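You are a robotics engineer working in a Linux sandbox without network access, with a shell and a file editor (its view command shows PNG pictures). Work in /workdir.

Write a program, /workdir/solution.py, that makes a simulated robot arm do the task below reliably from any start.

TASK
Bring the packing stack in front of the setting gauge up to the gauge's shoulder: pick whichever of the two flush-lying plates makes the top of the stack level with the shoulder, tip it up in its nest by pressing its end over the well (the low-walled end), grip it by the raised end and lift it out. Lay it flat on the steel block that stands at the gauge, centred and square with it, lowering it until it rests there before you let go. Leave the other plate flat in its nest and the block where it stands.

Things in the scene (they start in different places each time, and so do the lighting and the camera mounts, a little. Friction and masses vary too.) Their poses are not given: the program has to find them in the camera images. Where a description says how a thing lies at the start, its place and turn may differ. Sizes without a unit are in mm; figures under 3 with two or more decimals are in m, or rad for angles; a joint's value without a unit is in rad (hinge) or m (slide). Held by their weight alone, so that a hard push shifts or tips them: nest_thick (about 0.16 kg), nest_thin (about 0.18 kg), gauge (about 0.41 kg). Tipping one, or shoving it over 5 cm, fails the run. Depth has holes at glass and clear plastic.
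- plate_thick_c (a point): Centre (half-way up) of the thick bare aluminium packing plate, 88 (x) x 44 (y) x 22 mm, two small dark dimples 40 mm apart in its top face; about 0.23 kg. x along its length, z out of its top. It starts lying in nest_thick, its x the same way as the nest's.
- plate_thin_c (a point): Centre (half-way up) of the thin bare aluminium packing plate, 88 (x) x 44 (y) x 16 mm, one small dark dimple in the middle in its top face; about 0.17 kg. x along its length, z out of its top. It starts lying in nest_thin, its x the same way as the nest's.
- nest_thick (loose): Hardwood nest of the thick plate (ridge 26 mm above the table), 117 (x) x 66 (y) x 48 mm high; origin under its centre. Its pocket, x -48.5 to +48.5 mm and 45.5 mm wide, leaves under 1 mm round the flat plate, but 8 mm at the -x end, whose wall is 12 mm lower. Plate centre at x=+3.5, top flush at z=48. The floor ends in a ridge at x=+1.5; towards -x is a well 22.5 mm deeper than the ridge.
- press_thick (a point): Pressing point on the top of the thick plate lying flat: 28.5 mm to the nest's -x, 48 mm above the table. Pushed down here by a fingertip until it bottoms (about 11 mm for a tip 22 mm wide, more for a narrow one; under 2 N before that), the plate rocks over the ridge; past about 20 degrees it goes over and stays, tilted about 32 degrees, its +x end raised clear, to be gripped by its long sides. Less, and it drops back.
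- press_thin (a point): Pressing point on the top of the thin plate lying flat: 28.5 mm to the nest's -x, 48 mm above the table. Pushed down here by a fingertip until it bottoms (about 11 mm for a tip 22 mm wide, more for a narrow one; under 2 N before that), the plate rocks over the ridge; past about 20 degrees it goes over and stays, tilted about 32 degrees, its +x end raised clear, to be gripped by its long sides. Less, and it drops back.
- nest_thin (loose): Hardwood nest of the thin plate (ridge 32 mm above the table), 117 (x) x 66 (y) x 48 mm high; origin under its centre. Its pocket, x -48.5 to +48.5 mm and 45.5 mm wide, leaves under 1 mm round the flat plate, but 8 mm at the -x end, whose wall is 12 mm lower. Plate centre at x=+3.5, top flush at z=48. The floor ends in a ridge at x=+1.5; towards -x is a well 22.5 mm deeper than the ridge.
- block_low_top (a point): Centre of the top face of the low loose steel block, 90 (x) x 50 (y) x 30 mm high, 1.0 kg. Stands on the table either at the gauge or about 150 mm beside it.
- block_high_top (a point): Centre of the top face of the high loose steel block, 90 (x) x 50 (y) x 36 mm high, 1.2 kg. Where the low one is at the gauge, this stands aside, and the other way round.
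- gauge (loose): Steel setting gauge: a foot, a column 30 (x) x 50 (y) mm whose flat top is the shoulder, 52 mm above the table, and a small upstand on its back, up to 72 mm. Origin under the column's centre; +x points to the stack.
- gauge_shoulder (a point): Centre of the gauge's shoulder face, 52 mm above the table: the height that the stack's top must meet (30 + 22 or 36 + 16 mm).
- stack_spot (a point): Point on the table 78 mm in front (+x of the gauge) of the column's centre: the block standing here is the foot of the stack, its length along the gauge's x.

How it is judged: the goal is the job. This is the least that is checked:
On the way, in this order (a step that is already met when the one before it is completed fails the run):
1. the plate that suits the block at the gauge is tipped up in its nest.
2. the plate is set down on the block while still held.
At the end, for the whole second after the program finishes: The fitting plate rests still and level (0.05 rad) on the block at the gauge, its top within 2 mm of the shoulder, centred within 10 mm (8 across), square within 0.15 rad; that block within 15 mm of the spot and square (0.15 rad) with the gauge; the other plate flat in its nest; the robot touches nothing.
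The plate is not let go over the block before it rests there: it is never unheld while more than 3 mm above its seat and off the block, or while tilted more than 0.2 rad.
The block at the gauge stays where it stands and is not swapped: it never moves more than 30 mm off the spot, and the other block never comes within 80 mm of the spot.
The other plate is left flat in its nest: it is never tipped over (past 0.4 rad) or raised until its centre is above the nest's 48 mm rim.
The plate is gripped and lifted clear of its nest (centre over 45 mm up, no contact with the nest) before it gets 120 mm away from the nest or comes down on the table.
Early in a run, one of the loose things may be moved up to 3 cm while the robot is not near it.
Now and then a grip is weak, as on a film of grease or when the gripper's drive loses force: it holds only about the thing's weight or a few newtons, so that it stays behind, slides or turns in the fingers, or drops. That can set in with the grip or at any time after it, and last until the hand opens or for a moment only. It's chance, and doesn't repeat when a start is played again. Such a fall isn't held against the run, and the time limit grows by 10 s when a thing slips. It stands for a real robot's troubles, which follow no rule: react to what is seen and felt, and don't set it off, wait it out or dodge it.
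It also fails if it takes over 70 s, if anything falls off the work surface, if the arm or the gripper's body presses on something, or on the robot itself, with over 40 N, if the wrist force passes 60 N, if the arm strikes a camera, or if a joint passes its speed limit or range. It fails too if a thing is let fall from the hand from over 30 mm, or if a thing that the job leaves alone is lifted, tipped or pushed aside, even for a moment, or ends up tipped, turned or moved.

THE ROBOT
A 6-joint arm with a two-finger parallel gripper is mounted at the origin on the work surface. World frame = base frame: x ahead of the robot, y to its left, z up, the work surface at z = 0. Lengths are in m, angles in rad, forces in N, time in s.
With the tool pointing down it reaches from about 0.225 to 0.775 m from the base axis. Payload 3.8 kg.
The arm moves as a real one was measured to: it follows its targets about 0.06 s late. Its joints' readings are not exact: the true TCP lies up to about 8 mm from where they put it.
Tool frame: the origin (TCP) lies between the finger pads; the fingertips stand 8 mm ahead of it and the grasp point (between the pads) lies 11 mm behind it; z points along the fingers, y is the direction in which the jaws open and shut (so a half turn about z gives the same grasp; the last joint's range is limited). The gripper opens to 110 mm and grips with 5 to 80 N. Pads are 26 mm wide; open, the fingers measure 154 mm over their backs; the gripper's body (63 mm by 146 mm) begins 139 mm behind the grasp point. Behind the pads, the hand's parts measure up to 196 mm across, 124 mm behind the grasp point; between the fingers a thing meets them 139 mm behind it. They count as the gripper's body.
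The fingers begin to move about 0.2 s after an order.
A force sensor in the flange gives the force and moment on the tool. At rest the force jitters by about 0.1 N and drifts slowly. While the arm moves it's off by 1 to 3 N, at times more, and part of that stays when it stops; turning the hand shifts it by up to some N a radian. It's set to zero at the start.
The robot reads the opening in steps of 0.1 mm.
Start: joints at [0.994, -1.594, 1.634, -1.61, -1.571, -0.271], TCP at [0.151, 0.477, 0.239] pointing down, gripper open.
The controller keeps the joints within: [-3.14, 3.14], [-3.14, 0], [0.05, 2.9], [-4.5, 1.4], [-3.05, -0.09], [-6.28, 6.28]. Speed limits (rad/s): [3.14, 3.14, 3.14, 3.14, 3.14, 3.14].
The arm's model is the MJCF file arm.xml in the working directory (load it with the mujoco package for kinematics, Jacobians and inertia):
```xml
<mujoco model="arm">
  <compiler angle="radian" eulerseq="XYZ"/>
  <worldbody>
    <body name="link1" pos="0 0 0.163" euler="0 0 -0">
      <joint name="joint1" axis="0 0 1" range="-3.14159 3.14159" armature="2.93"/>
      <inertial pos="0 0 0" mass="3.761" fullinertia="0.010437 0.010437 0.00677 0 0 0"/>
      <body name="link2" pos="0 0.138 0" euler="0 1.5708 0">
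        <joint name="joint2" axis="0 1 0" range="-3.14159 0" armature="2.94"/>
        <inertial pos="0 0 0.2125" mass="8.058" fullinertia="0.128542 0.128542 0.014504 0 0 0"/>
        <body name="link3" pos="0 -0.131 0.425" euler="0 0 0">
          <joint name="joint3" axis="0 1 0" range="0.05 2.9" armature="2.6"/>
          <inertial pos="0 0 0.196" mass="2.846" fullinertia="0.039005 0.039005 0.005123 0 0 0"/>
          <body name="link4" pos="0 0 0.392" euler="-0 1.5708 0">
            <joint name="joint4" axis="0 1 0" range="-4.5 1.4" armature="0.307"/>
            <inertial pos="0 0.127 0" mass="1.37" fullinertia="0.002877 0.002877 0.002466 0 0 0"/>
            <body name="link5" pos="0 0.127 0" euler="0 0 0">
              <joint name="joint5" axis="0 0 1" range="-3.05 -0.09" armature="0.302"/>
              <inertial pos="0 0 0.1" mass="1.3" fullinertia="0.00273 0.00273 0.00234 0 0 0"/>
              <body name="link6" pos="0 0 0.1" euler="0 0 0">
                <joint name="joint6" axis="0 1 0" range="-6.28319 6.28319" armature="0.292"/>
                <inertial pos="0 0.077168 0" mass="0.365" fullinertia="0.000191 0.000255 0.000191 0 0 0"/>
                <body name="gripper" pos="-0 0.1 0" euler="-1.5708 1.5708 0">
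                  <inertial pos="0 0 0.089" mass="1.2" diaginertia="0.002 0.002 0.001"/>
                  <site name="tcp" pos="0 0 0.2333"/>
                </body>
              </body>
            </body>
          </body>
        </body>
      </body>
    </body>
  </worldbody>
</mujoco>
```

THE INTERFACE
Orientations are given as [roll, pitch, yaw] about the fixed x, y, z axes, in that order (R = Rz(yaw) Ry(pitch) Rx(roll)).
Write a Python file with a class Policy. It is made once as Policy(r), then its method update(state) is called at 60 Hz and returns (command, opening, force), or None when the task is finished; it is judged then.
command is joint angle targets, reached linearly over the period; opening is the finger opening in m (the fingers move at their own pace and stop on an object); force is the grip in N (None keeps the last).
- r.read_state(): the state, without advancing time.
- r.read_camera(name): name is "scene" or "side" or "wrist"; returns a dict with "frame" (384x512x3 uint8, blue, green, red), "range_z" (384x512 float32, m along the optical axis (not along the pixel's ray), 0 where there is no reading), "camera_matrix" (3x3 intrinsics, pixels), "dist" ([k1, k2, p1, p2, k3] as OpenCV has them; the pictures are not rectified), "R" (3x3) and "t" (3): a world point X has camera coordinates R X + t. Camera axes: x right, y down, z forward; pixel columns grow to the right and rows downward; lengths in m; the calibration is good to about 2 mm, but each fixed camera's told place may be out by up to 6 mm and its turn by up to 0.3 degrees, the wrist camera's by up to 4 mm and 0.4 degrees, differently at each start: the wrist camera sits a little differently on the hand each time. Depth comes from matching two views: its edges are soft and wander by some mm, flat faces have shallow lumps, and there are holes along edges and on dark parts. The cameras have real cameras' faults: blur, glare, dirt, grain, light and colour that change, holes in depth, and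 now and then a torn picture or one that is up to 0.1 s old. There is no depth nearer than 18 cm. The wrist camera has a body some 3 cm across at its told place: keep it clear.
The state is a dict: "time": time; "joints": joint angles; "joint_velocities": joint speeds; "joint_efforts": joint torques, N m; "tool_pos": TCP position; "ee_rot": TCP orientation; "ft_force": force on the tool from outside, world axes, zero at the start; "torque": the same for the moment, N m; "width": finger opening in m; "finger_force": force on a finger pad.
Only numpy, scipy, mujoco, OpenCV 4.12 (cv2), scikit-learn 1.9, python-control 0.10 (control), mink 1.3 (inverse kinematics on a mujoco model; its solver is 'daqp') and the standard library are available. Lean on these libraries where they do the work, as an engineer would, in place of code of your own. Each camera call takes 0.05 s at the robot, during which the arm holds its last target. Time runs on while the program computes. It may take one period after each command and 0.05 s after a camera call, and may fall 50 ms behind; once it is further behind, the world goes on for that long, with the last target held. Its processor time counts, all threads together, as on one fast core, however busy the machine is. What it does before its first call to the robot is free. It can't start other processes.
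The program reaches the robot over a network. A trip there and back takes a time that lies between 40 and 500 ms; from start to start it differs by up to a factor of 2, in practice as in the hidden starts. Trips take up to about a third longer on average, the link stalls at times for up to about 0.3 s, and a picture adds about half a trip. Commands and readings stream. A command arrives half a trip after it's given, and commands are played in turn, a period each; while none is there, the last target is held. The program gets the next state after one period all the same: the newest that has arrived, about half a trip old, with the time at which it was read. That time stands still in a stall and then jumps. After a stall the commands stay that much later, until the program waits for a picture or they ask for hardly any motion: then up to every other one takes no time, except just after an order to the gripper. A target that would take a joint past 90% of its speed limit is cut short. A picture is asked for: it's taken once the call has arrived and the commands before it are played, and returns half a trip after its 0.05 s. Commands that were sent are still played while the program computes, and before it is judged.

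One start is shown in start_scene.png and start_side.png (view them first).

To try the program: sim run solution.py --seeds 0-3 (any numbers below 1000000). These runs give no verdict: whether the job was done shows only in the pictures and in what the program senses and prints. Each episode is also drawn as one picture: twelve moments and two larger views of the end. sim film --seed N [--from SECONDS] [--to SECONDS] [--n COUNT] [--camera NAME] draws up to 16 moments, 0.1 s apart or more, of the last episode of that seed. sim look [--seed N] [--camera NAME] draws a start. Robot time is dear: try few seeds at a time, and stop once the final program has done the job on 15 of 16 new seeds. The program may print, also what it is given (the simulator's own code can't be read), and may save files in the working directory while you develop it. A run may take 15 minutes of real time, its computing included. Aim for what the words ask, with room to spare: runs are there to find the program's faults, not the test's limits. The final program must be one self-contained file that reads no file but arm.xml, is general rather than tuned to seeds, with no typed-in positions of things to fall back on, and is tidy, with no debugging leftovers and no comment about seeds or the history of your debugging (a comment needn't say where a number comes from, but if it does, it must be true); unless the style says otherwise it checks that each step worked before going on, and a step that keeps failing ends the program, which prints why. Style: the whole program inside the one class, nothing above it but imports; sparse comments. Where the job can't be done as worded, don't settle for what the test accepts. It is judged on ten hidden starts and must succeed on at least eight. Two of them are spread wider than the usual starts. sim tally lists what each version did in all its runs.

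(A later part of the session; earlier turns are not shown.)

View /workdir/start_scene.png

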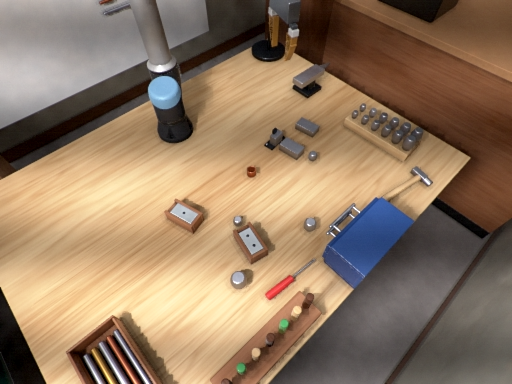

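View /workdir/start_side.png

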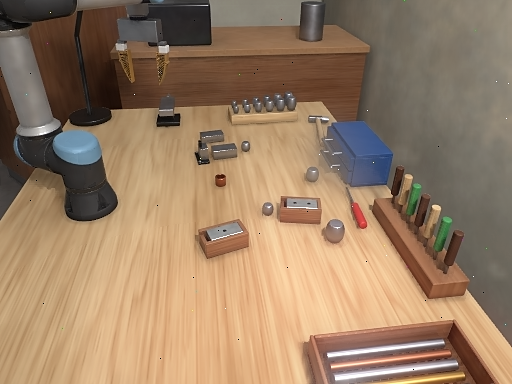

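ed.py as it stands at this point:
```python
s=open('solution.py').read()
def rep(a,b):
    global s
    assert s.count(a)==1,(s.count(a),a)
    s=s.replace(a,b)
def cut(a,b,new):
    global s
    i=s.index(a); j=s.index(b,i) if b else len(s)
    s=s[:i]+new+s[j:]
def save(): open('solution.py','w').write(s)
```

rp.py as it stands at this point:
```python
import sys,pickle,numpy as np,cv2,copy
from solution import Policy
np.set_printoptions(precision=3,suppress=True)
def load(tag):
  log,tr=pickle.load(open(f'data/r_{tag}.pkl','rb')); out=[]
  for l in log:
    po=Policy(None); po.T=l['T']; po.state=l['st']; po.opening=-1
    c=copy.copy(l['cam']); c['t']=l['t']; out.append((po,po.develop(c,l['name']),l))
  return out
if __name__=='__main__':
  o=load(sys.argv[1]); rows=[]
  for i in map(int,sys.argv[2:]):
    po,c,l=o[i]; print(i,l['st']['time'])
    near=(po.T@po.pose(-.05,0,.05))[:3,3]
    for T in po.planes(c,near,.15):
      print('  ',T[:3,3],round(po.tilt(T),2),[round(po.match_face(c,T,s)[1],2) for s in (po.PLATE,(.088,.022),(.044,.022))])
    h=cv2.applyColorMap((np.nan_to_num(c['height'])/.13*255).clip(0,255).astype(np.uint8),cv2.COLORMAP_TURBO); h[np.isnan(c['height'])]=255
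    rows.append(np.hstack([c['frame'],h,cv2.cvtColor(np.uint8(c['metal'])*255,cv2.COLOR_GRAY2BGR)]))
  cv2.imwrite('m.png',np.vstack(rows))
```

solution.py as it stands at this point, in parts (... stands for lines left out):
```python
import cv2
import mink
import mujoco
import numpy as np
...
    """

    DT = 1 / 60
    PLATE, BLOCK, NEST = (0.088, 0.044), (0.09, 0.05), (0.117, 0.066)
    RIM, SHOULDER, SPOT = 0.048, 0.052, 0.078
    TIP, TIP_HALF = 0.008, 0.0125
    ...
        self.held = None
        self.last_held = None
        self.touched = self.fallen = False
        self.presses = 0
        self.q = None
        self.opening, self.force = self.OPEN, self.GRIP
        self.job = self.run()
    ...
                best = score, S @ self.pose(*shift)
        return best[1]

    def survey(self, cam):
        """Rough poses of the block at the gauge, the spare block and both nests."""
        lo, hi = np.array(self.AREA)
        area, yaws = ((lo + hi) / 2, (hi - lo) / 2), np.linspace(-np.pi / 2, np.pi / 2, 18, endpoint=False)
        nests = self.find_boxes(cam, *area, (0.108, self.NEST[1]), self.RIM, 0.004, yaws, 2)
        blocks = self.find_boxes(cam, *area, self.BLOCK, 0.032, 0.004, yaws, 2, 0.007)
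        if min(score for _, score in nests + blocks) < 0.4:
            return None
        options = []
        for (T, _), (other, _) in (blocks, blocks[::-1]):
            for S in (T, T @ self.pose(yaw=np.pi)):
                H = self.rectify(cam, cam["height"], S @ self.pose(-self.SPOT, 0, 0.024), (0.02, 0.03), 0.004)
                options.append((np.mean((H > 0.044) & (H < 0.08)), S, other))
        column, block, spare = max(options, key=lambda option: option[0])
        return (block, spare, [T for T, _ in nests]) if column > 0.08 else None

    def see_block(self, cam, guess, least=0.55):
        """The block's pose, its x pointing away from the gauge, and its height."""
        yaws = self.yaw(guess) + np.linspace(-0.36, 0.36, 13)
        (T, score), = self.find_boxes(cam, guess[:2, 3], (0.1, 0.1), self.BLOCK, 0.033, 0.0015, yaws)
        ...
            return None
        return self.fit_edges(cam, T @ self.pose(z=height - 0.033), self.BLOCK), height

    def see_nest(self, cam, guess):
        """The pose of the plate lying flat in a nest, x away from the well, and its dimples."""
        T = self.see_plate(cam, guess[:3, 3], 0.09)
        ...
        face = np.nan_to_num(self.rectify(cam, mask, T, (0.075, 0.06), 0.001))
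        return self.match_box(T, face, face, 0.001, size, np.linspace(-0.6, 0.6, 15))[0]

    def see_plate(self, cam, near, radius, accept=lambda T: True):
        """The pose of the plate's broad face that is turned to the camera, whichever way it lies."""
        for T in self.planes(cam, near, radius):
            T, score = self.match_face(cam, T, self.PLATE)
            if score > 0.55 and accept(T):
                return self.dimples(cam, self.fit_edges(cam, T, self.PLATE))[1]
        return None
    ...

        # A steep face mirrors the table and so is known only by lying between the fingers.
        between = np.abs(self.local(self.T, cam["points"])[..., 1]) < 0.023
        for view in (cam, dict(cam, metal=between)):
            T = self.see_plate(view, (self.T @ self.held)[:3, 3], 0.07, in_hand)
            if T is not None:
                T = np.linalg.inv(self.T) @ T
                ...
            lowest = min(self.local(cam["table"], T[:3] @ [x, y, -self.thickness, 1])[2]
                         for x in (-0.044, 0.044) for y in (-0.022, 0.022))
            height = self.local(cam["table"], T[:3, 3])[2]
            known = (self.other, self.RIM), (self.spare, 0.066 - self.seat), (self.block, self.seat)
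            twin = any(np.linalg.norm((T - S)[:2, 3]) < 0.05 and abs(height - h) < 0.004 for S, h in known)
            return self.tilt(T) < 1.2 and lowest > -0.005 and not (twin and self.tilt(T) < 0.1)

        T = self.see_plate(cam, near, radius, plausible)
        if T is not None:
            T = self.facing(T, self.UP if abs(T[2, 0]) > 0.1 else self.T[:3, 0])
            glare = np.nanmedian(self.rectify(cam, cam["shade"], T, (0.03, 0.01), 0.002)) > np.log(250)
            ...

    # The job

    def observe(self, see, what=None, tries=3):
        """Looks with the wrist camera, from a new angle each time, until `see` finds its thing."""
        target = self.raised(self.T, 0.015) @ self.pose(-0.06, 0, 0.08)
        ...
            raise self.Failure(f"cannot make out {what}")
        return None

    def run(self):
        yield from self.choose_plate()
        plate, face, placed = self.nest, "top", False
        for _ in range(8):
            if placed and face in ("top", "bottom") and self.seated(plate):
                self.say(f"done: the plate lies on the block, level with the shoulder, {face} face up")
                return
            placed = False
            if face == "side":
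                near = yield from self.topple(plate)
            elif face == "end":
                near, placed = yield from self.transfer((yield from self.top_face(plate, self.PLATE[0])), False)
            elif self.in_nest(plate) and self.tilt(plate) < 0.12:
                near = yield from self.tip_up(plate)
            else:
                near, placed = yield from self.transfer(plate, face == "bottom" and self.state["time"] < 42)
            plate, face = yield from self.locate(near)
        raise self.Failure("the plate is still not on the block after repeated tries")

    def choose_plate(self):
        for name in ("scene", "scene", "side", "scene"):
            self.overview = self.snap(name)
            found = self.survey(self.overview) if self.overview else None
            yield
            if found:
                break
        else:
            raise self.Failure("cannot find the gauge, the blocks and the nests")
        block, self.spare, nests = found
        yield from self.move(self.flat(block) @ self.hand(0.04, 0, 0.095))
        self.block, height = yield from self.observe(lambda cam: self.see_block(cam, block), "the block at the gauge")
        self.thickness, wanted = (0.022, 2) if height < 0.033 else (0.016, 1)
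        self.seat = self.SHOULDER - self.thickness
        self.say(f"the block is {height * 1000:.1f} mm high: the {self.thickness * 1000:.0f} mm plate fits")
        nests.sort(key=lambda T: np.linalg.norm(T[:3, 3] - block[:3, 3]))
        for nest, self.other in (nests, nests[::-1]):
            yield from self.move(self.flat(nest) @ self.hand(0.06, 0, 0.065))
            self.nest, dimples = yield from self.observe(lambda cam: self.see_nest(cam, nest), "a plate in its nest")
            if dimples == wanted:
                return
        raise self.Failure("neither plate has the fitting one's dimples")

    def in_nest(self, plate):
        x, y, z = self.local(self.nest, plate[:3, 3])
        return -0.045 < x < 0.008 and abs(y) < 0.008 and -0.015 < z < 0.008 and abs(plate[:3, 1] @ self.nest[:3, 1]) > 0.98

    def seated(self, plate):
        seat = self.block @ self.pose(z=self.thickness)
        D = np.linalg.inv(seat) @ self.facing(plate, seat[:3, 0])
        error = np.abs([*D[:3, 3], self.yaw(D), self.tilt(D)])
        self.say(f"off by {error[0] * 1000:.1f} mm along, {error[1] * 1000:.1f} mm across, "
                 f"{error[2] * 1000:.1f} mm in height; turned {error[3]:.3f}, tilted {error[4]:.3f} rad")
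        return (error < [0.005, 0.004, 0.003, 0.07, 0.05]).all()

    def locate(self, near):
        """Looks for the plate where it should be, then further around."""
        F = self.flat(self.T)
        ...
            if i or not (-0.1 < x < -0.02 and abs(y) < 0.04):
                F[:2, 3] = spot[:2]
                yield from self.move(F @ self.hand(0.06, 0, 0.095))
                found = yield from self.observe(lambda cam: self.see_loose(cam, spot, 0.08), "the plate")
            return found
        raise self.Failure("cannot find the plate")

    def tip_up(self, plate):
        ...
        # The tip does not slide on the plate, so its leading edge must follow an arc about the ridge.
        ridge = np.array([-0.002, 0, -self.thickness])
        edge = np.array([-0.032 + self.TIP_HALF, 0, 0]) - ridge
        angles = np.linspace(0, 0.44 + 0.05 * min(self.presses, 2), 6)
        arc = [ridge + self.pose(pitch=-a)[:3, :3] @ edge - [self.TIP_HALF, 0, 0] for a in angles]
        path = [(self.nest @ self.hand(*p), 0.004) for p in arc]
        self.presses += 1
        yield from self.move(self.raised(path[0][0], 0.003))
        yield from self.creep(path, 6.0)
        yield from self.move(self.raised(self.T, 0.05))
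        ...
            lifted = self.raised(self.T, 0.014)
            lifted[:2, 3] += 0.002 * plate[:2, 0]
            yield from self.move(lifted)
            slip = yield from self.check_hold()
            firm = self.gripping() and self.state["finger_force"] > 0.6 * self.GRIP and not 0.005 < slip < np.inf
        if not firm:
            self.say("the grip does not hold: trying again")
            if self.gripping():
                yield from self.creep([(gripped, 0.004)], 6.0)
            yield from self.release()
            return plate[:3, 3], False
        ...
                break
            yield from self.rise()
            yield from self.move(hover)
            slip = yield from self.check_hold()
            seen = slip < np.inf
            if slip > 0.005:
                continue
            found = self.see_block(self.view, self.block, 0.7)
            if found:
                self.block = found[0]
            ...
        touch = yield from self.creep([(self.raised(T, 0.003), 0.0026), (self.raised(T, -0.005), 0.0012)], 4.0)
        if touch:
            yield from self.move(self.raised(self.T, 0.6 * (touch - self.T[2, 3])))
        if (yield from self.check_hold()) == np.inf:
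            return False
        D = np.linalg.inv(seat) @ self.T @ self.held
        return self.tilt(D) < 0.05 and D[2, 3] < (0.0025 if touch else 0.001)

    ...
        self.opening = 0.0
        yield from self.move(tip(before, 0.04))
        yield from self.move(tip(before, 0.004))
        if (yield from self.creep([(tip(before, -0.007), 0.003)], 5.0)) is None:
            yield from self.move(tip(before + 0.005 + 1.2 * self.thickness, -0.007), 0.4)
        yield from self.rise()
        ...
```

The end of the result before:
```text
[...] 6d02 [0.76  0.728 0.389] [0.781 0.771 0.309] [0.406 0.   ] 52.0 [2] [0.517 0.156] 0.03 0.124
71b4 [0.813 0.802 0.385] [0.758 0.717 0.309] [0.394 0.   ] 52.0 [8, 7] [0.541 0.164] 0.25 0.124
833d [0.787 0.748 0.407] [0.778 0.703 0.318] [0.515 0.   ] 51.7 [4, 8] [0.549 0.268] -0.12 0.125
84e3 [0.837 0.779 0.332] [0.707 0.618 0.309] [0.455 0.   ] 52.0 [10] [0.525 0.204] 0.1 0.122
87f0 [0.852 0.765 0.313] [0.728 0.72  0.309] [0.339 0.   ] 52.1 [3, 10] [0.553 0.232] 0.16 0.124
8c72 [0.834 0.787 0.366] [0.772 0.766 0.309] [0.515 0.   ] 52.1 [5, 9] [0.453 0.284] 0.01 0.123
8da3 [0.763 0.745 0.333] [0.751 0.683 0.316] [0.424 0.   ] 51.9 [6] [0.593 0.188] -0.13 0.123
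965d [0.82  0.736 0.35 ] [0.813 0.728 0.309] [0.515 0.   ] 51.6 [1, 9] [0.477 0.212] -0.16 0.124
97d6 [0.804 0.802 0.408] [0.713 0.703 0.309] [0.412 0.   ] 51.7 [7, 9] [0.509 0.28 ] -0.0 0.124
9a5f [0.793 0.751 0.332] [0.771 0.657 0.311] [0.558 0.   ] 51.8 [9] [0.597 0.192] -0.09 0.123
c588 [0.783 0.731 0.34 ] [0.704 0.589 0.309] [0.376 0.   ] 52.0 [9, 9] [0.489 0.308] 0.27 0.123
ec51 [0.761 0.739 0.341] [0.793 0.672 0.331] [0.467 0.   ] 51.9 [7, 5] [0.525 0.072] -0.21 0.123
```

```bash
cd /workdir; python - <<'E'
from ed import *
cut("    def survey(self","    def see_block",'''    def survey(self, cam):
        """Rough poses: candidates for (block at the gauge, spare block), best first, and both nests."""
        lo, hi = np.array(self.AREA)
        area, yaws = ((lo + hi) / 2, (hi - lo) / 2), np.linspace(-np.pi / 2, np.pi / 2, 18, endpoint=False)
        nests = self.find_boxes(cam, *area, (0.108, self.NEST_WIDTH), self.RIM, 0.004, yaws, 2)
        blocks = self.find_boxes(cam, *area, self.BLOCK, 0.032, 0.004, yaws, 2, 0.007)
        options = []
        for (T, score), (spare, _) in (blocks, blocks[::-1]):
            for S in (T, T @ self.pose(yaw=np.pi)):
                H = self.rectify(cam, cam["height"], S @ self.pose(-self.SPOT, 0, 0.024), (0.02, 0.03), 0.004)
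                column = np.mean((H > 0.044) & (H < 0.08))
                if score > 0.38 and column > 0.08:
                    options.append((column, S, spare))
        if not options or nests[1][1] < 0.5:
            return None
        return [option[1:] for option in sorted(options, key=lambda o: -o[0])], [T for T, _ in nests]

''')
rep("PLATE, BLOCK, NEST = (0.088, 0.044), (0.09, 0.05), (0.117, 0.066)","PLATE, BLOCK, NEST_WIDTH = (0.088, 0.044), (0.09, 0.05), 0.066")
rep('''    def see_nest(self''','''    def see_stack(self, cam, guess):
        """As see_block, provided that the gauge's shoulder shows behind the block."""
        H = self.rectify(cam, cam["height"], guess @ self.pose(-self.SPOT, 0, 0.02), (0.05, 0.05), 0.002)
        return self.see_block(cam, guess) if np.sum(np.abs(H - self.SHOULDER) < 0.002) > 60 else None

    def see_nest(self''')
rep("def see_plate(self, cam, near, radius, accept=lambda T: True):","def see_plate(self, cam, near, radius, accept=lambda T: True, least=0.55):")
rep("if score > 0.55 and accept(T):","if score > least and accept(T):")
rep('''        for view in (cam, dict(cam, metal=between)):
            T = self.see_plate(view, (self.T @ self.held)[:3, 3], 0.07, in_hand)''','''        for view, least in ((cam, 0.55), (dict(cam, metal=between), 0.42)):
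            T = self.see_plate(view, (self.T @ self.held)[:3, 3], 0.07, in_hand, least)''')
cut("            known = (self.other","        T = self.see_plate(cam, near, radius, plausible)",'''            known = (self.other, self.RIM), (self.spare, 0.066 - self.seat), (self.block, self.seat)
            twin = any(np.linalg.norm((T - S)[:2, 3]) < 0.05 and abs(height - h) < 0.004 for S, h in known)
            return (self.tilt(T) < 1.2 and lowest > -0.005 and not (twin and self.tilt(T) < 0.1)
                    and self.dimples(cam, T)[0] in (0, self.marks))

''')
cut("    def run(self)","    def in_nest",'''    def run(self):
        yield from self.choose_plate()
        plate, face, placed = self.nest, "top", False
        while not (placed and face in ("top", "bottom") and self.seated(plate)):
            placed = False
            if face == "side":
                self.attempt("pushing the plate over", 3)
                near = yield from self.topple(plate)
            elif face != "end" and self.in_nest(plate) and self.tilt(plate) < 0.12:
                self.attempt("tipping the plate up", 4)
                near = yield from self.tip_up(plate)
            else:
                self.attempt("taking the plate to the block", 5)
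                if face == "end":
                    plate = yield from self.top_face(plate, self.PLATE[0])
                near, placed = yield from self.transfer(plate, face == "bottom" and self.state["time"] < 38)
            plate, face = yield from self.locate(near)
        self.say(f"done: the plate lies on the block, level with the shoulder, {face} face up")

    def attempt(self, step, most):
        self.attempts[step] += 1
        if self.attempts[step] > most:
            raise self.Failure(f"{step} failed {most} times")

    def choose_plate(self):
        for name in ("scene", "scene", "side", "scene"):
            self.overview = self.snap(name)
            found = self.overview and self.survey(self.overview)
            yield
            if found:
                break
        else:
            raise self.Failure("cannot find the gauge, its block and the nests")
        stacks, nests = found
        for block, self.spare in stacks:
            yield from self.move(self.flat(block) @ self.hand(0.04, 0, 0.105))
            found = yield from self.observe(lambda cam: self.see_stack(cam, block))
            if found:
                break
        else:
            raise self.Failure("cannot make out the block at the gauge")
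        self.block, height = found
        self.thickness, self.marks = (0.022, 2) if height < 0.033 else (0.016, 1)
        self.seat = self.SHOULDER - self.thickness
        self.say(f"the block is {height * 1000:.1f} mm high: the {self.thickness * 1000:.0f} mm plate fits")
        nests.sort(key=lambda T: np.linalg.norm(T[:3, 3] - block[:3, 3]))
        for nest, self.other in (nests, nests[::-1]):
            yield from self.move(self.flat(nest) @ self.hand(0.06, 0, 0.085))
            found = yield from self.observe(lambda cam: self.see_nest(cam, nest))
            if found and found[1] == self.marks:
                self.nest = found[0]
                return
        raise self.Failure("cannot make out the fitting plate in either nest")

''')
cut("    def observe(self","    def run(self)",'''    def observe(self, see, tries=3):
        """Looks with the wrist camera, from a new angle each time, until `see` finds its thing."""
        target = self.raised(self.T, 0.015) @ self.pose(-0.06, 0, 0.08)
        for i in range(tries):
            if i:
                yield from self.move(target @ self.pose(pitch=-0.22 * (-1) ** i) @ self.pose(0.07, 0, -0.08))
            self.view = yield from self.look()
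            found = self.view and see(self.view)
            if found:
                return found
        return None

''')
rep('''lambda cam: self.see_loose(cam, spot, 0.08), "the plate")
            return found
''','''lambda cam: self.see_loose(cam, spot, 0.08))
            if found:
                return found
''')
rep("        self.presses = 0\n","        self.attempts = Counter()\n")
rep("        self.presses += 1\n","")
rep("0.44 + 0.05 * min(self.presses, 2)",'0.39 + 0.05 * min(self.attempts["tipping the plate up"], 3)')
rep("import cv2\n","from collections import Counter\n\nimport cv2\n")
rep("not 0.005 < slip < np.inf","not 0.008 < slip < np.inf")
rep('''            slip = yield from self.check_hold()
            seen = slip < np.inf
''','''            slip = yield from self.check_hold()
            if slip == np.inf and self.gripping():
                yield from self.move(hover @ self.pose(pitch=0.3))
                slip = yield from self.check_hold()
            seen = slip < np.inf
''')
rep('''        if (yield from self.check_hold()) == np.inf:
            return False
''','''        if (yield from self.check_hold()) == np.inf:
            return self.gripping() and touch is not None and abs(touch - T[2, 3]) < 0.002
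''')
rep('''        if (yield from self.creep([(tip(before, -0.007)''','''        if (yield from self.creep([(tip(before, -0.007)''')
save()
E
cat > t12.py <<'E'
from rp import *
import glob,time
for t in ['2b36','ec51','d010','fd26','3d56','1b51','9a5f']:
  o=load(t); out=[]
  for po,c,l in o[1:]:
    if .03<l['st']['width']<.045 and l['st']['finger_force']>1:
      po.held=po.pose(-.02,0,.01,roll=np.pi); t0=time.time(); h=po.see_held(c); dt=time.time()-t0
      c2=dict(c,metal=c['metal']&False); h2=po.see_held(c2)
      f=lambda h: None if h is None else np.r_[h[:3,3]*1e3,np.arctan2(-h[0,2],-h[2,2])].round(2)
      print(t,l['st']['time'],f(h),f(h2),round(dt,2))
E
python t12.py; cat solution.py
```

```text
2b36 20.0667 [-31.63  -1.41   9.39   0.32] [-31.57  -1.51   9.37   0.32] 0.17
2b36 23.1417 [-14.8   -0.56  35.81   1.15] [-14.63  -0.35  35.5    1.16] 0.18
2b36 38.2667 [-7.98 -0.74 -0.47  0.77] [-8.01 -0.73 -0.45  0.77] 0.24
2b36 41.475 [-8.55 -1.24 -0.56  0.77] [-8.6  -1.01 -0.51  0.77] 0.19
2b36 48.0667 [-9.13 -0.94 -1.03  0.78] [-9.27 -0.73 -0.9   0.78] 0.16
ec51 18.8667 [-27.35  -0.36   9.12   0.31] [-27.18  -0.76   9.07   0.31] 0.16
ec51 28.4833 [-3.99  0.06  8.2   0.79] [-4.04 -0.06  8.25  0.79] 0.18
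ec51 46.525 [-2.1  -0.21 10.34  0.82] [-2.1  -0.21 10.34  0.82] 0.22
ec51 47.2667 [-2.21  0.22 10.63  0.82] [-2.19  0.25 10.6   0.82] 0.19
ec51 50.9333 [ 8.92 -1.1  -0.24  0.83] None 0.18
ec51 57.375 [ 8.16 -0.76 -0.56  0.84] [-28.91   4.54  40.6    0.84] 0.16
d010 16.25 [-29.67  -0.73   9.97   0.32] [-29.51  -1.12   9.91   0.32] 0.17
d010 18.9667 [-7.47 -0.28 39.74  1.32] [-7.37 -0.38 39.32  1.32] 0.19
d010 31.2167 [-7.19 -1.15  2.13  0.75] [-7.18 -1.2   2.14  0.75] 0.25
d010 34.5417 [-8.49 -1.29  2.39  0.74] [-8.46 -1.09  2.36  0.74] 0.18
d010 39.325 [-8.88 -0.98  1.8   0.75] [-8.9  -1.31  1.83  0.75] 0.27
fd26 16.35 [-31.45  -0.96   9.46   0.31] [-31.32  -0.85   9.42   0.31] 0.2
fd26 19.0583 [-4.89 -0.17 41.75  1.43] [-4.92  0.14 41.82  1.43] 0.19
fd26 31.0417 [-7.83 -0.8   2.48  0.75] [-7.85 -0.8   2.5   0.75] 0.34
fd26 34.3083 [-8.85 -0.64  2.43  0.76] [-8.82 -0.78  2.41  0.76] 0.19
fd26 34.9 [-8.85 -0.93  2.32  0.76] [-8.94 -0.8   2.41  0.76] 0.19
fd26 36.0417 [-8.81 -0.9   2.13  0.76] [-8.83 -0.62  2.16  0.76] 0.19
fd26 37.2917 [-8.87 -0.68  2.65  0.75] [-8.75 -0.85  2.54  0.75] 0.17
3d56 18.0333 [-29.06  -0.73  10.     0.32] [-29.1   -0.76  10.01   0.32] 0.17
3d56 27.7917 [-9.07 -0.98  2.58  0.81] [-8.78 -0.98  2.28  0.81] 0.32
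3d56 32.875 [-7.24 -0.79  2.48  0.81] [-7.22 -0.58  2.46  0.81] 0.2
3d56 40.4333 [-8.27 -0.71  2.2   0.81] [-8.39 -0.54  2.33  0.81] 0.19
1b51 17.9333 [-35.    -0.6   20.89   0.29] [-35.07  -0.75  20.92   0.29] 0.15
1b51 24.1083 [-31.54  -0.35   9.58   0.34] [-31.7   -0.32   9.63   0.34] 0.14
1b51 26.6 [-32.23   0.06   9.8    0.35] [-32.19   0.09   9.79   0.35] 0.13
1b51 31.9 [-32.79  -0.06   8.28   0.35] [-32.76  -0.11   8.26   0.35] 0.16
9a5f 16.9667 [-33.55  -0.67   8.79   0.32] [-33.91  -0.65   8.91   0.32] 0.26
9a5f 19.1833 [-33.8   -0.66   8.99   0.32] [-33.57  -0.57   8.92   0.32] 0.15
9a5f 29.1667 [  0.35  -0.65 -10.82   0.  ] [ -0.05  -0.71 -10.82   0.  ] 0.17
9a5f 31.3333 [ 0.18 -0.81 -7.21 -0.  ] [ 0.06 -0.67 -7.21 -0.  ] 0.18
9a5f 36.9917 [ 0.09 -1.   -8.02 -0.  ] [ 0.45 -0.9  -8.02 -0.  ] 0.16
from collections import Counter

import cv2
import mink
import mujoco
import numpy as np
from scipy.spatial.transform import Rotation


class Policy:
    """Tips the fitting plate up in its nest, lifts it out and lays it on the block at the gauge.

    Poses are 4x4 matrices in the world frame. A plate's or block's pose is that of the centre
    of its upper face; a plate's x points to the end that is raised and gripped.
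    """

    DT = 1 / 60
    PLATE, BLOCK, NEST_WIDTH = (0.088, 0.044), (0.09, 0.05), 0.066
    RIM, SHOULDER, SPOT = 0.048, 0.052, 0.078
    TIP, TIP_HALF = 0.008, 0.0125
    OPEN, NARROW, GRIP = 0.11, 0.068, 60.0
    CARRY, MAX_LEAN = 0.14, np.pi / 4
    UP = np.array([0.0, 0.0, 1.0])
    AREA = (0.12, -0.65), (0.85, 0.65)
    # A finger's slotted side as the wrist camera shows it, in mm: (out from the pad, tool z).
    SLOTS = [(2.2, 3), (5.5, -2), (9.2, -11), (12.7, -19), (16, -26), (18.7, -33), (21, -40), (23, -50), (2.2, -50)]
    RIBS = [((1, -12.5), (7, -2)), ((1, -25), (10.5, -12.5)), ((1, -35.5), (14, -20.5)),
            ((1, -44.5), (17.5, -27)), ((4, -51), (20, -34.5)), ((11, -50.5), (22.5, -41))]

    class Failure(Exception):
        pass

    def __init__(self, r):
        cv2.setNumThreads(1)
        self.r = r
        self.model = mujoco.MjModel.from_xml_path("arm.xml")
        self.config = mink.Configuration(self.model)
        self.task = mink.FrameTask("tcp", "site", 1.0, 0.3, lm_damping=1e-3)
        self.limits = [mink.ConfigurationLimit(self.model)]
        self.rng = np.random.default_rng(0)
        self.rays = {}
        self.finger_fits = []
        self.mount = np.zeros(3)
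        self.z_bias = 0.0
        self.held = None
        self.last_held = None
        self.touched = self.fallen = False
        self.attempts = Counter()
        self.q = None
        self.opening, self.force = self.OPEN, self.GRIP
        self.job = self.run()

    def update(self, state):
        self.state = state
        if self.q is None:
            self.q = np.array(state["joints"], float)
            self.config.update(self.q)
            self.T = self.config.get_transform_frame_to_world("tcp", "site").as_matrix()
        if self.held is not None and self.gripping():
            self.last_held = np.array(state["tool_pos"])
        try:
            next(self.job)
        except StopIteration:
            return None
        except self.Failure as why:
            self.say(f"giving up: {why}")
            return None
        return self.q.copy(), self.opening, self.force

    def say(self, text):
        print(f"{self.state['time']:5.1f} s  {text}")

    # Geometry

    @staticmethod
    def pose(x=0.0, y=0.0, z=0.0, yaw=0.0, pitch=0.0, roll=0.0):
        T = np.eye(4)
        T[:3, :3] = Rotation.from_euler("xyz", [roll, pitch, yaw]).as_matrix()
        T[:3, 3] = x, y, z
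        return T

    def hand(self, x, y, z, lean=0.0):
        """Tool pose with the fingertips at (x, y, z), the hand leaning towards +x."""
        return self.pose(x, y, z, pitch=lean, roll=np.pi) @ self.pose(z=-self.TIP)

    def flat(self, T):
        return self.pose(*T[:3, 3], yaw=self.yaw(T))

    def facing(self, T, direction):
        return T if T[:3, 0] @ direction >= 0 else T @ self.pose(yaw=np.pi)

    @staticmethod
    def yaw(T):
        x, y = T[:2, 1] * (1 if T[2, 2] >= 0 else -1)
        return np.arctan2(-x, y)

    @staticmethod
    def tilt(T):
        return np.arccos(np.clip(T[2, 2], -1, 1))

    @staticmethod
    def local(T, X):
        return (X - T[:3, 3]) @ T[:3, :3]

    @staticmethod
    def raised(T, dz):
        T = T.copy()
        T[2, 3] += dz
        return T

    # Motion

    def ik(self, T, q, steps=2):
        self.config.update(q)
        self.task.set_target(mink.SE3.from_matrix(T))
        for _ in range(steps):
            v = mink.solve_ik(self.config, [self.task], 1.0, "daqp", 1e-7, limits=self.limits)
            self.config.integrate_inplace(v, 1.0)
        return self.config.q

    def aim(self, T):
        """Steps to T, over several periods if a joint would otherwise turn too fast."""
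        q0, q1 = self.q, self.ik(T, self.q)
        n = int(np.abs(q1 - q0).max() / (2.4 * self.DT)) + 1
        self.T = T
        for i in range(1, n + 1):
            self.q = q0 + (q1 - q0) * i / n
            yield

    def move(self, T, pace=1.0):
        T0 = self.T
        d = T[:3, 3] - T0[:3, 3]
        spin = (self.yaw(T) - self.yaw(T0) + np.pi) % (2 * np.pi) - np.pi
        swing = np.arctan2(T[1, 3], T[0, 3]) - np.arctan2(T0[1, 3], T0[0, 3])
        if abs(self.q[5] + swing - spin) > 5.9:
            spin += 2 * np.pi * np.sign(self.q[5])
        w = Rotation.from_matrix((self.pose(yaw=-spin) @ T)[:3, :3] @ T0[:3, :3].T).as_rotvec()
        far, turn = np.linalg.norm(d), max(np.linalg.norm(w), abs(swing - spin))
        n = int(max(far / 0.35, turn / 1.1, 2.2 * np.sqrt(far), 1.1 * np.sqrt(turn), 0.2) / pace / self.DT)
        for s in np.arange(1, n + 1) / n:
            s = s ** 3 * (10 - 15 * s + 6 * s * s)
            S = self.pose(yaw=s * spin)
            S[:3, :3] = S[:3, :3] @ Rotation.from_rotvec(s * w).as_matrix() @ T0[:3, :3]
            S[:3, 3] = T0[:3, 3] + s * d
            yield from self.aim(S)

    def wait(self, seconds):
        for _ in range(int(seconds / self.DT)):
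            yield

    def lag(self):
        return np.linalg.norm(self.state["tool_pos"] - self.T[:3, 3])

    def settle(self):
        """Waits until the readings have caught up with the commands; returns the resting force."""
        for _ in range(90):
            if self.lag() < 0.0004:
                break
            yield
        forces = []
        for _ in range(8):
            yield
            forces.append(self.state["ft_force"])
        return np.mean(forces, axis=0)

    def creep(self, path, limit):
        """Follows (pose, lead) pairs with the commands at most `lead` ahead of the readings, which
        bounds the overshoot. Returns the TCP's height when the upward force passed the limit, or None."""
        rest = (yield from self.settle())[2]
        for goal, lead in path + [(path[-1][0], 0.0004)]:
            start = self.T
            n = int(np.linalg.norm(goal[:3, 3] - start[:3, 3]) / (3.5 * lead * self.DT)) + 1
            i = idle = 0
            while i < n:
                if self.state["ft_force"][2] - rest > limit:
                    return self.state["tool_pos"][2]
                if self.lag() > lead and idle < 60:
                    idle += 1
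                    yield
                    continue
                i, idle = i + 1, 0
                T = goal.copy()
                T[:3, 3] = start[:3, 3] + (goal[:3, 3] - start[:3, 3]) * i / n
                yield from self.aim(T)
        return None

    def fingers(self, opening):
        """Orders an opening and waits until the fingers are there or press on something."""
        self.opening = opening
        for _ in range(100):
            if abs(self.state["width"] - opening) < 0.002 or (opening == 0 and self.state["finger_force"] > 5):
                break
            yield

    def gripping(self):
        return 0.028 < self.state["width"] < 0.05 and self.state["finger_force"] > 0.3

    # Vision

    @staticmethod
    def project(cam, X):
        C = X @ cam["R"].T + cam["t"]
        x, y = C[..., 0] / C[..., 2], C[..., 1] / C[..., 2]
        k1, k2, p1, p2, k3 = cam["dist"]
        r2 = x * x + y * y
        g = 1 + r2 * (k1 + r2 * (k2 + r2 * k3))
        K = cam["camera_matrix"]
        u = K[0, 0] * (x * g + 2 * p1 * x * y + p2 * (r2 + 2 * x * x)) + K[0, 2]
        v = K[1, 1] * (y * g + p1 * (r2 + 2 * y * y) + 2 * p2 * x * y) + K[1, 2]
        return u.astype(np.float32), v.astype(np.float32)

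    def snap(self, name):
        cam = dict(self.r.read_camera(name))
        for key in ("camera_matrix", "dist", "R", "t"):
            cam[key] = np.array(cam[key], float)
        return self.develop(cam, name)

    def look(self):
        yield from self.wait(0.2)
        cam = self.snap("wrist")
        yield
        return cam

    def develop(self, cam, name):
        """Adds world points, the table's plane, heights above it and a mask of bare metal."""
        if name == "wrist":
            if abs(self.state["width"] - self.OPEN) < 0.002 and self.opening == self.OPEN:
                self.fit_mount(cam)
            cam["t"] = cam["t"] - cam["R"] @ (self.T[:3, :3] @ self.mount + [0, 0, self.z_bias])
        z = cam["range_z"]
        if name not in self.rays:
            uv = np.mgrid[:z.shape[0], :z.shape[1]][::-1].reshape(2, -1).T.astype(np.float32)
            xy = cv2.undistortPoints(uv[:, None], cam["camera_matrix"], cam["dist"]).reshape(*z.shape, 2)
            self.rays[name] = np.dstack([xy, np.ones_like(z)])
        C = self.rays[name] * np.where(z > 0, z, np.nan)[..., None]
        P = cv2.transform(C, np.c_[cam["R"].T, -cam["R"].T @ cam["t"]])
        S = P[::5, ::5].reshape(-1, 3).astype(float)
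        S = S[(np.abs(S[:, 2]) < 0.025) & (S[:, 0] > self.AREA[0][0]) & (np.abs(S[:, 1]) < self.AREA[1][1])]
        if len(S) < 200:
            return None
        A = np.c_[S[:, :2], np.ones(len(S))]
        plane = np.array([0, 0, np.median(S[:, 2])])
        for tol in (0.01, 0.006, 0.004, 0.003):
            near = np.abs(A @ plane - S[:, 2]) < tol
            plane = np.linalg.lstsq(A[near], S[near, 2], rcond=None)[0]
        table = self.pose(z=plane[2], pitch=-plane[0], roll=plane[1])
        height = (P[..., 2] - plane[0] * P[..., 0] - plane[1] * P[..., 1] - plane[2]).astype(np.float32)
        shade = np.log(cv2.GaussianBlur(cam["frame"].astype(np.float32), (0, 0), 0.6) + 8)
        blue = cv2.blur(shade[..., 0] - shade[..., 2], (3, 3))
        wood = np.median(blue[::4, ::4][np.abs(height[::4, ::4]) < 0.004])
        cam.update(points=P, table=table, height=height, shade=shade, metal=blue > wood + 0.12)
        return cam

    def fit_mount(self, cam):
        """Finds how far the wrist camera sits from its told place by the open fingers' slots."""
        image = np.log(cam["frame"].mean(2, dtype=np.float32) + 8)
        reach, rows, shifts = 11, [], []

        def sharpen(a):
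            return cv2.GaussianBlur(a, (0, 0), 0.8) - cv2.GaussianBlur(a, (0, 0), 4)

        for side in (1, -1):
            def pixels(outline, offset=np.zeros(3)):
                y, z = np.array(outline).T / 1000
                X = np.c_[0 * y - self.TIP_HALF, side * (self.state["width"] / 2 + y), z] - offset
                return np.column_stack(self.project(cam, X @ self.T[:3, :3].T + self.T[:3, 3]))

            slots = pixels(self.SLOTS)
            lo, hi = slots.min(0).astype(int) - 6, slots.max(0).astype(int) - 2
            art = np.full((*(4 * (hi - lo + 20))[::-1], 1), 255, np.uint8)
            cv2.fillPoly(art, [np.int32(4 * (slots - lo) + 2)], 0)
            cv2.polylines(art, [np.int32(4 * (pixels(rib) - lo) + 2) for rib in self.RIBS], False, 200, 9)
            art = sharpen(cv2.resize(art, None, fx=0.25, fy=0.25, interpolation=cv2.INTER_AREA).astype(np.float32))
            area = sharpen(image[lo[1] - reach:hi[1] + reach, lo[0] - reach:hi[0] + reach])
            match = cv2.matchTemplate(area, art[:-20, :-20], cv2.TM_CCOEFF_NORMED)
            _, best, _, at = cv2.minMaxLoc(cv2.resize(match, None, fx=8, fy=8, interpolation=cv2.INTER_CUBIC))
            if best < 0.4:
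                return
            shifts += list((np.array(at) + 0.5) / 8 - 0.5 - reach)
            rows.append(np.array([(pixels(self.SLOTS, e) - slots).mean(0) for e in np.eye(3) * 1e-3]).T)
        A, b = np.vstack(rows), np.array(shifts)
        offset = np.linalg.solve(A.T @ A + 0.03 * np.eye(3), A.T @ b)
        if np.abs(A @ offset - b).max() < 2.0:
            self.finger_fits.append(offset / 1000)
            self.mount = np.median(self.finger_fits, axis=0)

    def rectify(self, cam, image, T, half, step):
        """The image as it lies on the xy plane of T, centred on T's origin."""
        nx, ny = (int(h / step) for h in half)
        y, x = np.mgrid[-ny:ny + 1, -nx:nx + 1] * step
        u, v = self.project(cam, T[:3, 3] + x[..., None] * T[:3, 0] + y[..., None] * T[:3, 1])
        return cv2.remap(image, u, v, cv2.INTER_LINEAR, borderValue=[np.nan] * 4)

    def match_box(self, T, face, around, step, size, yaws, count=1):
        """Best (pose, score) pairs for a rectangle filled with `face` and ringed by little `around`."""
< truncated lines 332-645 >
        yield from self.move(self.raised(self.T, 0.05))
        self.opening = self.NARROW
        return self.nest[:3, 3]

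    def feel_height(self):
        """Touches the plate over the ridge, where it cannot rock, to correct the camera's heights."""
        yield from self.move(self.nest @ self.hand(0, 0, 0.005))
        touch = yield from self.creep([(self.nest @ self.hand(0, 0, -0.007), 0.0018)], 3.0)
        if touch is None:
            raise self.Failure("the plate is not felt where it was seen")
        error = touch + 0.0004 - self.TIP - self.nest[2, 3]
        self.z_bias += error
        self.nest, self.block = self.raised(self.nest, error), self.raised(self.block, error)
        self.touched = True
        yield from self.move(self.nest @ self.hand(0, 0, 0.003))

    def reachable(self, T):
        q = self.q.copy()
        q[0] = np.arctan2(T[1, 3], T[0, 3]) - 0.25
        q[5] = (q[0] - self.yaw(T)) % (2 * np.pi) - np.pi
        q = self.ik(T, q, 12)
        reached = self.config.get_transform_frame_to_world("tcp", "site").as_matrix()
        wrist = (T @ self.pose(z=-0.333))[:2, 3]
        return np.abs(reached - T).max() < 0.002 and q[2] > 0.35 and np.linalg.norm(wrist) > 0.26

    def surroundings(self, plate):
        """Points around the plate, with the nest's rim filled in, and the berth to give each."""
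        near = np.linalg.norm(self.view["points"][::2, ::2] - plate[:3, 3], axis=2) < 0.12
        X, height = self.view["points"][::2, ::2][near], self.view["height"][::2, ::2][near]
        half = self.thickness / 2
        own = (np.abs(self.local(plate, X) + [0, 0, half]) < [0.048, 0.026, half + 0.004]).all(1)
        nest = (np.abs(self.local(self.nest, X) + [0.0035, 0, 0.02]) < [0.062, 0.036, 0.026]).all(1)
        x, y, z = np.meshgrid(np.arange(-0.062, 0.055, 0.001), [-0.033, -0.028, -0.024, 0.024, 0.028, 0.033], [0, -0.02])
        rim = np.c_[x.ravel(), y.ravel(), z.ravel()] @ self.nest[:3, :3].T + self.nest[:3, 3]
        keep = ~own & ~nest
        return np.vstack([X[keep], rim]), np.r_[np.where(height[keep] > 0.006, 0.004, 0.001), np.full(len(rim), 0.001)]

    def hand_fits(self, T):
        """Whether the arm reaches T with the hand's body and camera clear of tall things."""
        X = self.overview["points"][self.overview["height"] > 0.04]
        L = self.local(T, X[X[:, 0] > 0.3])
        hits = (np.abs(L - [-0.03, 0, -0.24]) < [0.08, 0.1, 0.115]).all(1)
        return -T[2, 2] > 0.65 and hits.sum() < 5 and self.reachable(T @ self.pose(z=-0.04))

    def plan_grasp(self, plate, lean):
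        """The tool pose and opening for the best clear hold across the long sides, or None.
        The hand leans towards the plate's +x from the normal of its face."""
        X, berth = self.surroundings(plate)
        L = self.local(plate @ self.hand(0, 0, 0, lean), X)
        beside = (np.abs(L[:, 1]) > 0.0225) & (np.abs(L[:, 1]) < 0.07)
        L, berth = L[beside], berth[beside]
        deepest = self.thickness - self.TIP_HALF * abs(np.sin(lean)) - (0.0025 if plate[2, 2] > 0.5 else 0.0055)
        options = [(x, depth, opening) for x in np.arange(-0.03, 0.033, 0.002)
                   for depth in np.arange(deepest, min(deepest - 0.001, 0.005), -0.001) for opening in (self.NARROW, 0.056)]
        options.sort(key=lambda o: abs(o[0]) / 2.5 - min(o[1], 0.012) - o[2] / 5)
        axes = self.hand(0, 0, 0, lean)[:3, :3]
        for x, depth, opening in options:
            dx, dy, dz = (L - np.array([x, 0, -depth]) @ axes).T
            back = opening / 2 + 0.003 + np.clip(0.45 * (self.TIP - dz), 0, 0.022)
            if np.sum((np.abs(dx) < self.TIP_HALF + berth) & (np.abs(dy) < back + berth) & (dz < self.TIP + 0.002)) < 3:
                T = plate @ self.hand(x, 0, -depth, lean)
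                return (T, opening) if self.hand_fits(T) else None
        return None

    def choose_grasp(self, plate, turn_over):
        """Returns the plate's pose, the tool's, the opening and whether this hold can turn the plate over."""
        nest = self.facing(self.nest, plate[:3, 0])
        if self.in_nest(plate) and plate[:3, 1] @ nest[:3, 1] > 0.998:
            plate = self.pose(*plate[:3, 3], self.yaw(nest), -np.arcsin(plate[2, 0]))
        slope = np.arcsin(np.clip(plate[2, 0], -1, 1))
        reverse = plate @ self.pose(yaw=np.pi)
        # The plate's slope is shared between the hand's lean when gripping and when setting down.
        usual = np.clip(slope - 0.5, 0.31, self.MAX_LEAN) if slope > 0.3 else 0.0
        options = [(plate, self.MAX_LEAN, True), (reverse, self.MAX_LEAN, True)] * turn_over
        options += [(T, lean, False) for T, lean in ((plate, usual), (plate, 0.55), (reverse, 0.55), (plate, slope))]
        for T, lean, turning in options:
            plan = self.plan_grasp(T, lean)
            if plan:
                return T, *plan, turning
        raise self.Failure("there is no room to grip the plate where it lies")

    def transfer(self, plate, turn_over):
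        """Grips the plate and takes it to the block. Returns where it now is and whether it was set down."""
        plate, T, opening, turn_over = self.choose_grasp(plate, turn_over)
        above = T @ self.pose(z=-0.03)
        if self.T[:3, 1] @ T[:3, 1] < 0.98 or not self.in_nest(plate):
            clear = plate[2, 3] + 0.044 * abs(plate[2, 0]) + 0.03
            above = T @ self.pose(z=(max(clear, 0.1) - T[2, 3]) / T[2, 2])
            if not self.reachable(above):
                above = self.raised(T @ self.pose(z=-0.03), max(clear - T[2, 3] - 0.02, 0))
            yield from self.move(above)
        self.opening = opening
        yield from self.move(T @ self.pose(z=-0.03))
        yield from self.move(T @ self.pose(z=-0.003))
        if (yield from self.creep([(T, 0.004)], 8.0)) is not None:
            yield from self.move(self.T @ self.pose(z=-0.003))
        yield from self.fingers(0.0)
        yield from self.wait(0.1)
        self.held = np.linalg.inv(self.T) @ plate
        gripped, firm = self.T, self.gripping()
        if firm:
            lifted = self.raised(self.T, 0.014)
            lifted[:2, 3] += 0.002 * plate[:2, 0]
            yield from self.move(lifted)
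            slip = yield from self.check_hold()
            firm = self.gripping() and self.state["finger_force"] > 0.6 * self.GRIP and not 0.008 < slip < np.inf
        if not firm:
            self.say("the grip does not hold: trying again")
            if self.gripping():
                yield from self.creep([(gripped, 0.004)], 6.0)
            yield from self.release()
            return plate[:3, 3], False
        yield from self.rise()
        if turn_over:
            self.say("the plate is upside down: standing it on end to turn it over")
            return (yield from self.put_aside(True, True)), False
        return (yield from self.deliver())

    def rise(self):
        if self.T[2, 3] < self.CARRY - 0.005:
            yield from self.move(self.raised(self.T, self.CARRY - self.T[2, 3]))

    def check_hold(self):
        """Measures the plate's pose in the hand; returns how far its ends have slipped since last time."""
        for _ in range(2):
            if not self.gripping():
                break
            view = yield from self.look()
            held = view and self.see_held(view)
            if held is not None and self.gripping():
                slip = max(np.linalg.norm((held - self.held) @ [x, 0, 0, 1]) for x in (-0.044, 0.044))
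                self.view, self.held = view, held
                return slip
        return np.inf

    def release(self, height=0.1):
        self.held = None
        yield from self.fingers(0.058)
        yield from self.move(self.T @ self.pose(z=-0.03))
        self.opening = self.NARROW
        if self.T[2, 3] < height:
            yield from self.move(self.raised(self.T, height - self.T[2, 3]))

    def dropped(self):
        self.say("the plate has slipped out of the hand")
        self.held, self.fallen = None, True
        yield from self.rise()
        self.opening = self.OPEN
        return self.last_held

    def deliver(self):
        """Carries the held plate to the block, or to the table if it no longer sits well in the hand."""
        seen = True
        for _ in range(3):
            grasp = np.linalg.inv(self.held)
            tips = grasp @ [[-self.TIP_HALF, self.TIP_HALF], [0, 0], [self.TIP, self.TIP], [1, 1]]
            if not (seen and self.gripping()) or -grasp[2, 2] < 0.66 or tips[2].min() < 0.0005 - self.thickness:
                break
            # The plate waits beside the block, so that one picture shows them both.
            seats = [self.facing(self.flat(self.block), sign * self.T[:3, 0]) for sign in (1, -1)]
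            hovers = [(S @ self.pose(0.01, -0.07, 0.11) @ grasp, S @ self.pose(z=self.thickness) @ grasp) for S in seats]
            hover = next((T for T, down in hovers if self.reachable(T) and self.hand_fits(down)), None)
            if hover is None:
                break
            yield from self.rise()
            yield from self.move(hover)
            slip = yield from self.check_hold()
            if slip == np.inf and self.gripping():
                yield from self.move(hover @ self.pose(pitch=0.3))
                slip = yield from self.check_hold()
            seen = slip < np.inf
            if slip > 0.005:
                continue
            found = self.see_block(self.view, self.block, 0.7)
            if found:
                self.block = found[0]
            if (yield from self.set_down()):
                yield from self.release()
                return self.block[:3, 3], True
        if not self.gripping():
            return (yield from self.dropped()), False
        self.say("the plate sits badly in the hand: putting it on the table to grip it afresh")
        return (yield from self.put_aside(seen, self.held[2, 2] > -0.66)), False

    def set_down(self):
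        """Lowers the plate until the block carries it; returns whether it is seen to lie flat there."""
        seat = self.facing(self.block @ self.pose(z=self.thickness), (self.T @ self.held)[:3, 0])
        T = seat @ np.linalg.inv(self.held)
        yield from self.move(self.raised(T, 0.05))
        yield from self.move(self.raised(T, 0.016))
        if not self.gripping():
            return False
        touch = yield from self.creep([(self.raised(T, 0.003), 0.0026), (self.raised(T, -0.005), 0.0012)], 4.0)
        if touch:
            yield from self.move(self.raised(self.T, 0.6 * (touch - self.T[2, 3])))
        if (yield from self.check_hold()) == np.inf:
            return self.gripping() and touch is not None and abs(touch - T[2, 3]) < 0.002
        D = np.linalg.inv(seat) @ self.T @ self.held
        return self.tilt(D) < 0.05 and D[2, 3] < (0.0025 if touch else 0.001)

    def free_spot(self):
        """The nearest place on the table with room to lay the plate down."""
        lo, hi = np.array(self.AREA)
        T, step = self.overview["table"] @ self.pose(*(lo + hi) / 2), 0.005
        H = np.nan_to_num(self.rectify(self.overview, self.overview["height"], T, (hi - lo) / 2, step))
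        room = cv2.distanceTransform(np.uint8(cv2.medianBlur(np.abs(H), 3) < 0.007), cv2.DIST_L2, 5) * step
        y, x = (np.indices(H.shape) - np.array(H.shape)[:, None, None] // 2) * step + T[1::-1, 3, None, None]
        cost = np.hypot(x - self.T[0, 3], y - self.T[1, 3]) + 20 * np.maximum(0.11 - room, 0)
        cost[(np.abs(np.hypot(x, y) - 0.46) > 0.14) | (x < 0.2)] = np.inf
        return x.flat[cost.argmin()], y.flat[cost.argmin()]

    def put_aside(self, seen, on_end):
        """Sets the plate on the table, flat or on its low end. Unseen, it is taken to hang straight down."""
        yield from self.rise()
        x, y = self.free_spot()
        F = self.facing(self.pose(x, y, self.nest[2, 3] - self.RIM, np.arctan2(y, x) + np.pi / 2), self.T[:3, 0])
        if seen:
            rest = self.pose(z=0.044, pitch=-np.pi / 2) if on_end else self.pose(z=self.thickness)
            T = F @ rest @ np.linalg.inv(self.held)
            start, goal = self.raised(T, 0.012), (self.raised(T, -0.006), 0.002)
        else:
            T = F @ np.linalg.inv(self.flat(self.T)) @ self.T
            start, goal = self.raised(T, 0.095), (self.raised(T, 0.04), 0.003)
        yield from self.move(self.raised(start, self.CARRY - start[2, 3]))
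        if not self.gripping():
            return (yield from self.dropped())
        yield from self.move(start)
        touch = yield from self.creep([goal], 4.0)
        if touch:
            yield from self.move(self.raised(self.T, touch - self.T[2, 3]))
        yield from self.release(self.CARRY)
        self.fallen = True
        return F[:3, 3]

    def top_face(self, face, height):
        """The pose of the dimpled face of a plate standing on a narrow face, found by a slanting look."""
        F = self.facing(face @ self.pose(yaw=np.pi / 2), self.T[:3, 0])
        sides = [F @ self.pose(yaw=yaw) @ self.pose(-self.thickness / 2, 0, -height / 2, pitch=-np.pi / 2) for yaw in (0, np.pi)]
        yield from self.move(self.flat(F) @ self.hand(0.015, 0, 0.035, -0.35))
        view = yield from self.look()
        lengthwise = sides[0] if height > 0.06 else sides[0] @ self.pose(yaw=np.pi / 2)
        return sides[0] if view and self.dimples(view, lengthwise)[0] else sides[1]

    def topple(self, face):
        """Pushes over a plate that stands on its long side: dimples up if there is room for that."""
        self.say("the plate stands on its side: pushing it over")
        top = yield from self.top_face(face, self.PLATE[1])
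        X = self.view["points"][self.view["height"] > 0.008]
        F = self.facing(self.flat(face) @ self.pose(yaw=np.pi / 2), -top[:3, 2])
        before = -self.thickness / 2 - self.TIP_HALF - 0.005

        def crowding(S, centre, half):
            return np.sum((np.abs(self.local(S, X) - centre) < half).all(1))

        options = [S @ self.pose(y=y) for S in (F, F @ self.pose(yaw=np.pi)) for y in (0, 0.015, -0.015, 0.03, -0.03)
                   if crowding(S, [0.042, 0, 0], [0.026, 0.048, 0.1]) < 30
                   and crowding(S, [before - 0.002, y, 0.04], [0.015, 0.02, 0.052]) < 5]
        if not options:
            raise self.Failure("there is no room to push the plate over")
        F = options[0]
        yaw = self.yaw(self.facing(F, self.T[:3, 0]))

        def tip(x, z):
            return self.pose(*F[:3] @ [x, 0, z, 1], yaw) @ self.hand(0, 0, 0)

        self.opening = 0.0
        yield from self.move(tip(before, 0.04))
        yield from self.move(tip(before, 0.004))
        if (yield from self.creep([(tip(before, -0.007), 0.003)], 5.0)) is None:
            yield from self.move(tip(before + 0.005 + 1.2 * self.thickness, -0.007), 0.4)
        yield from self.rise()
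        self.opening = self.OPEN
        return F[:3] @ [0.03, 0, 0, 1]
```

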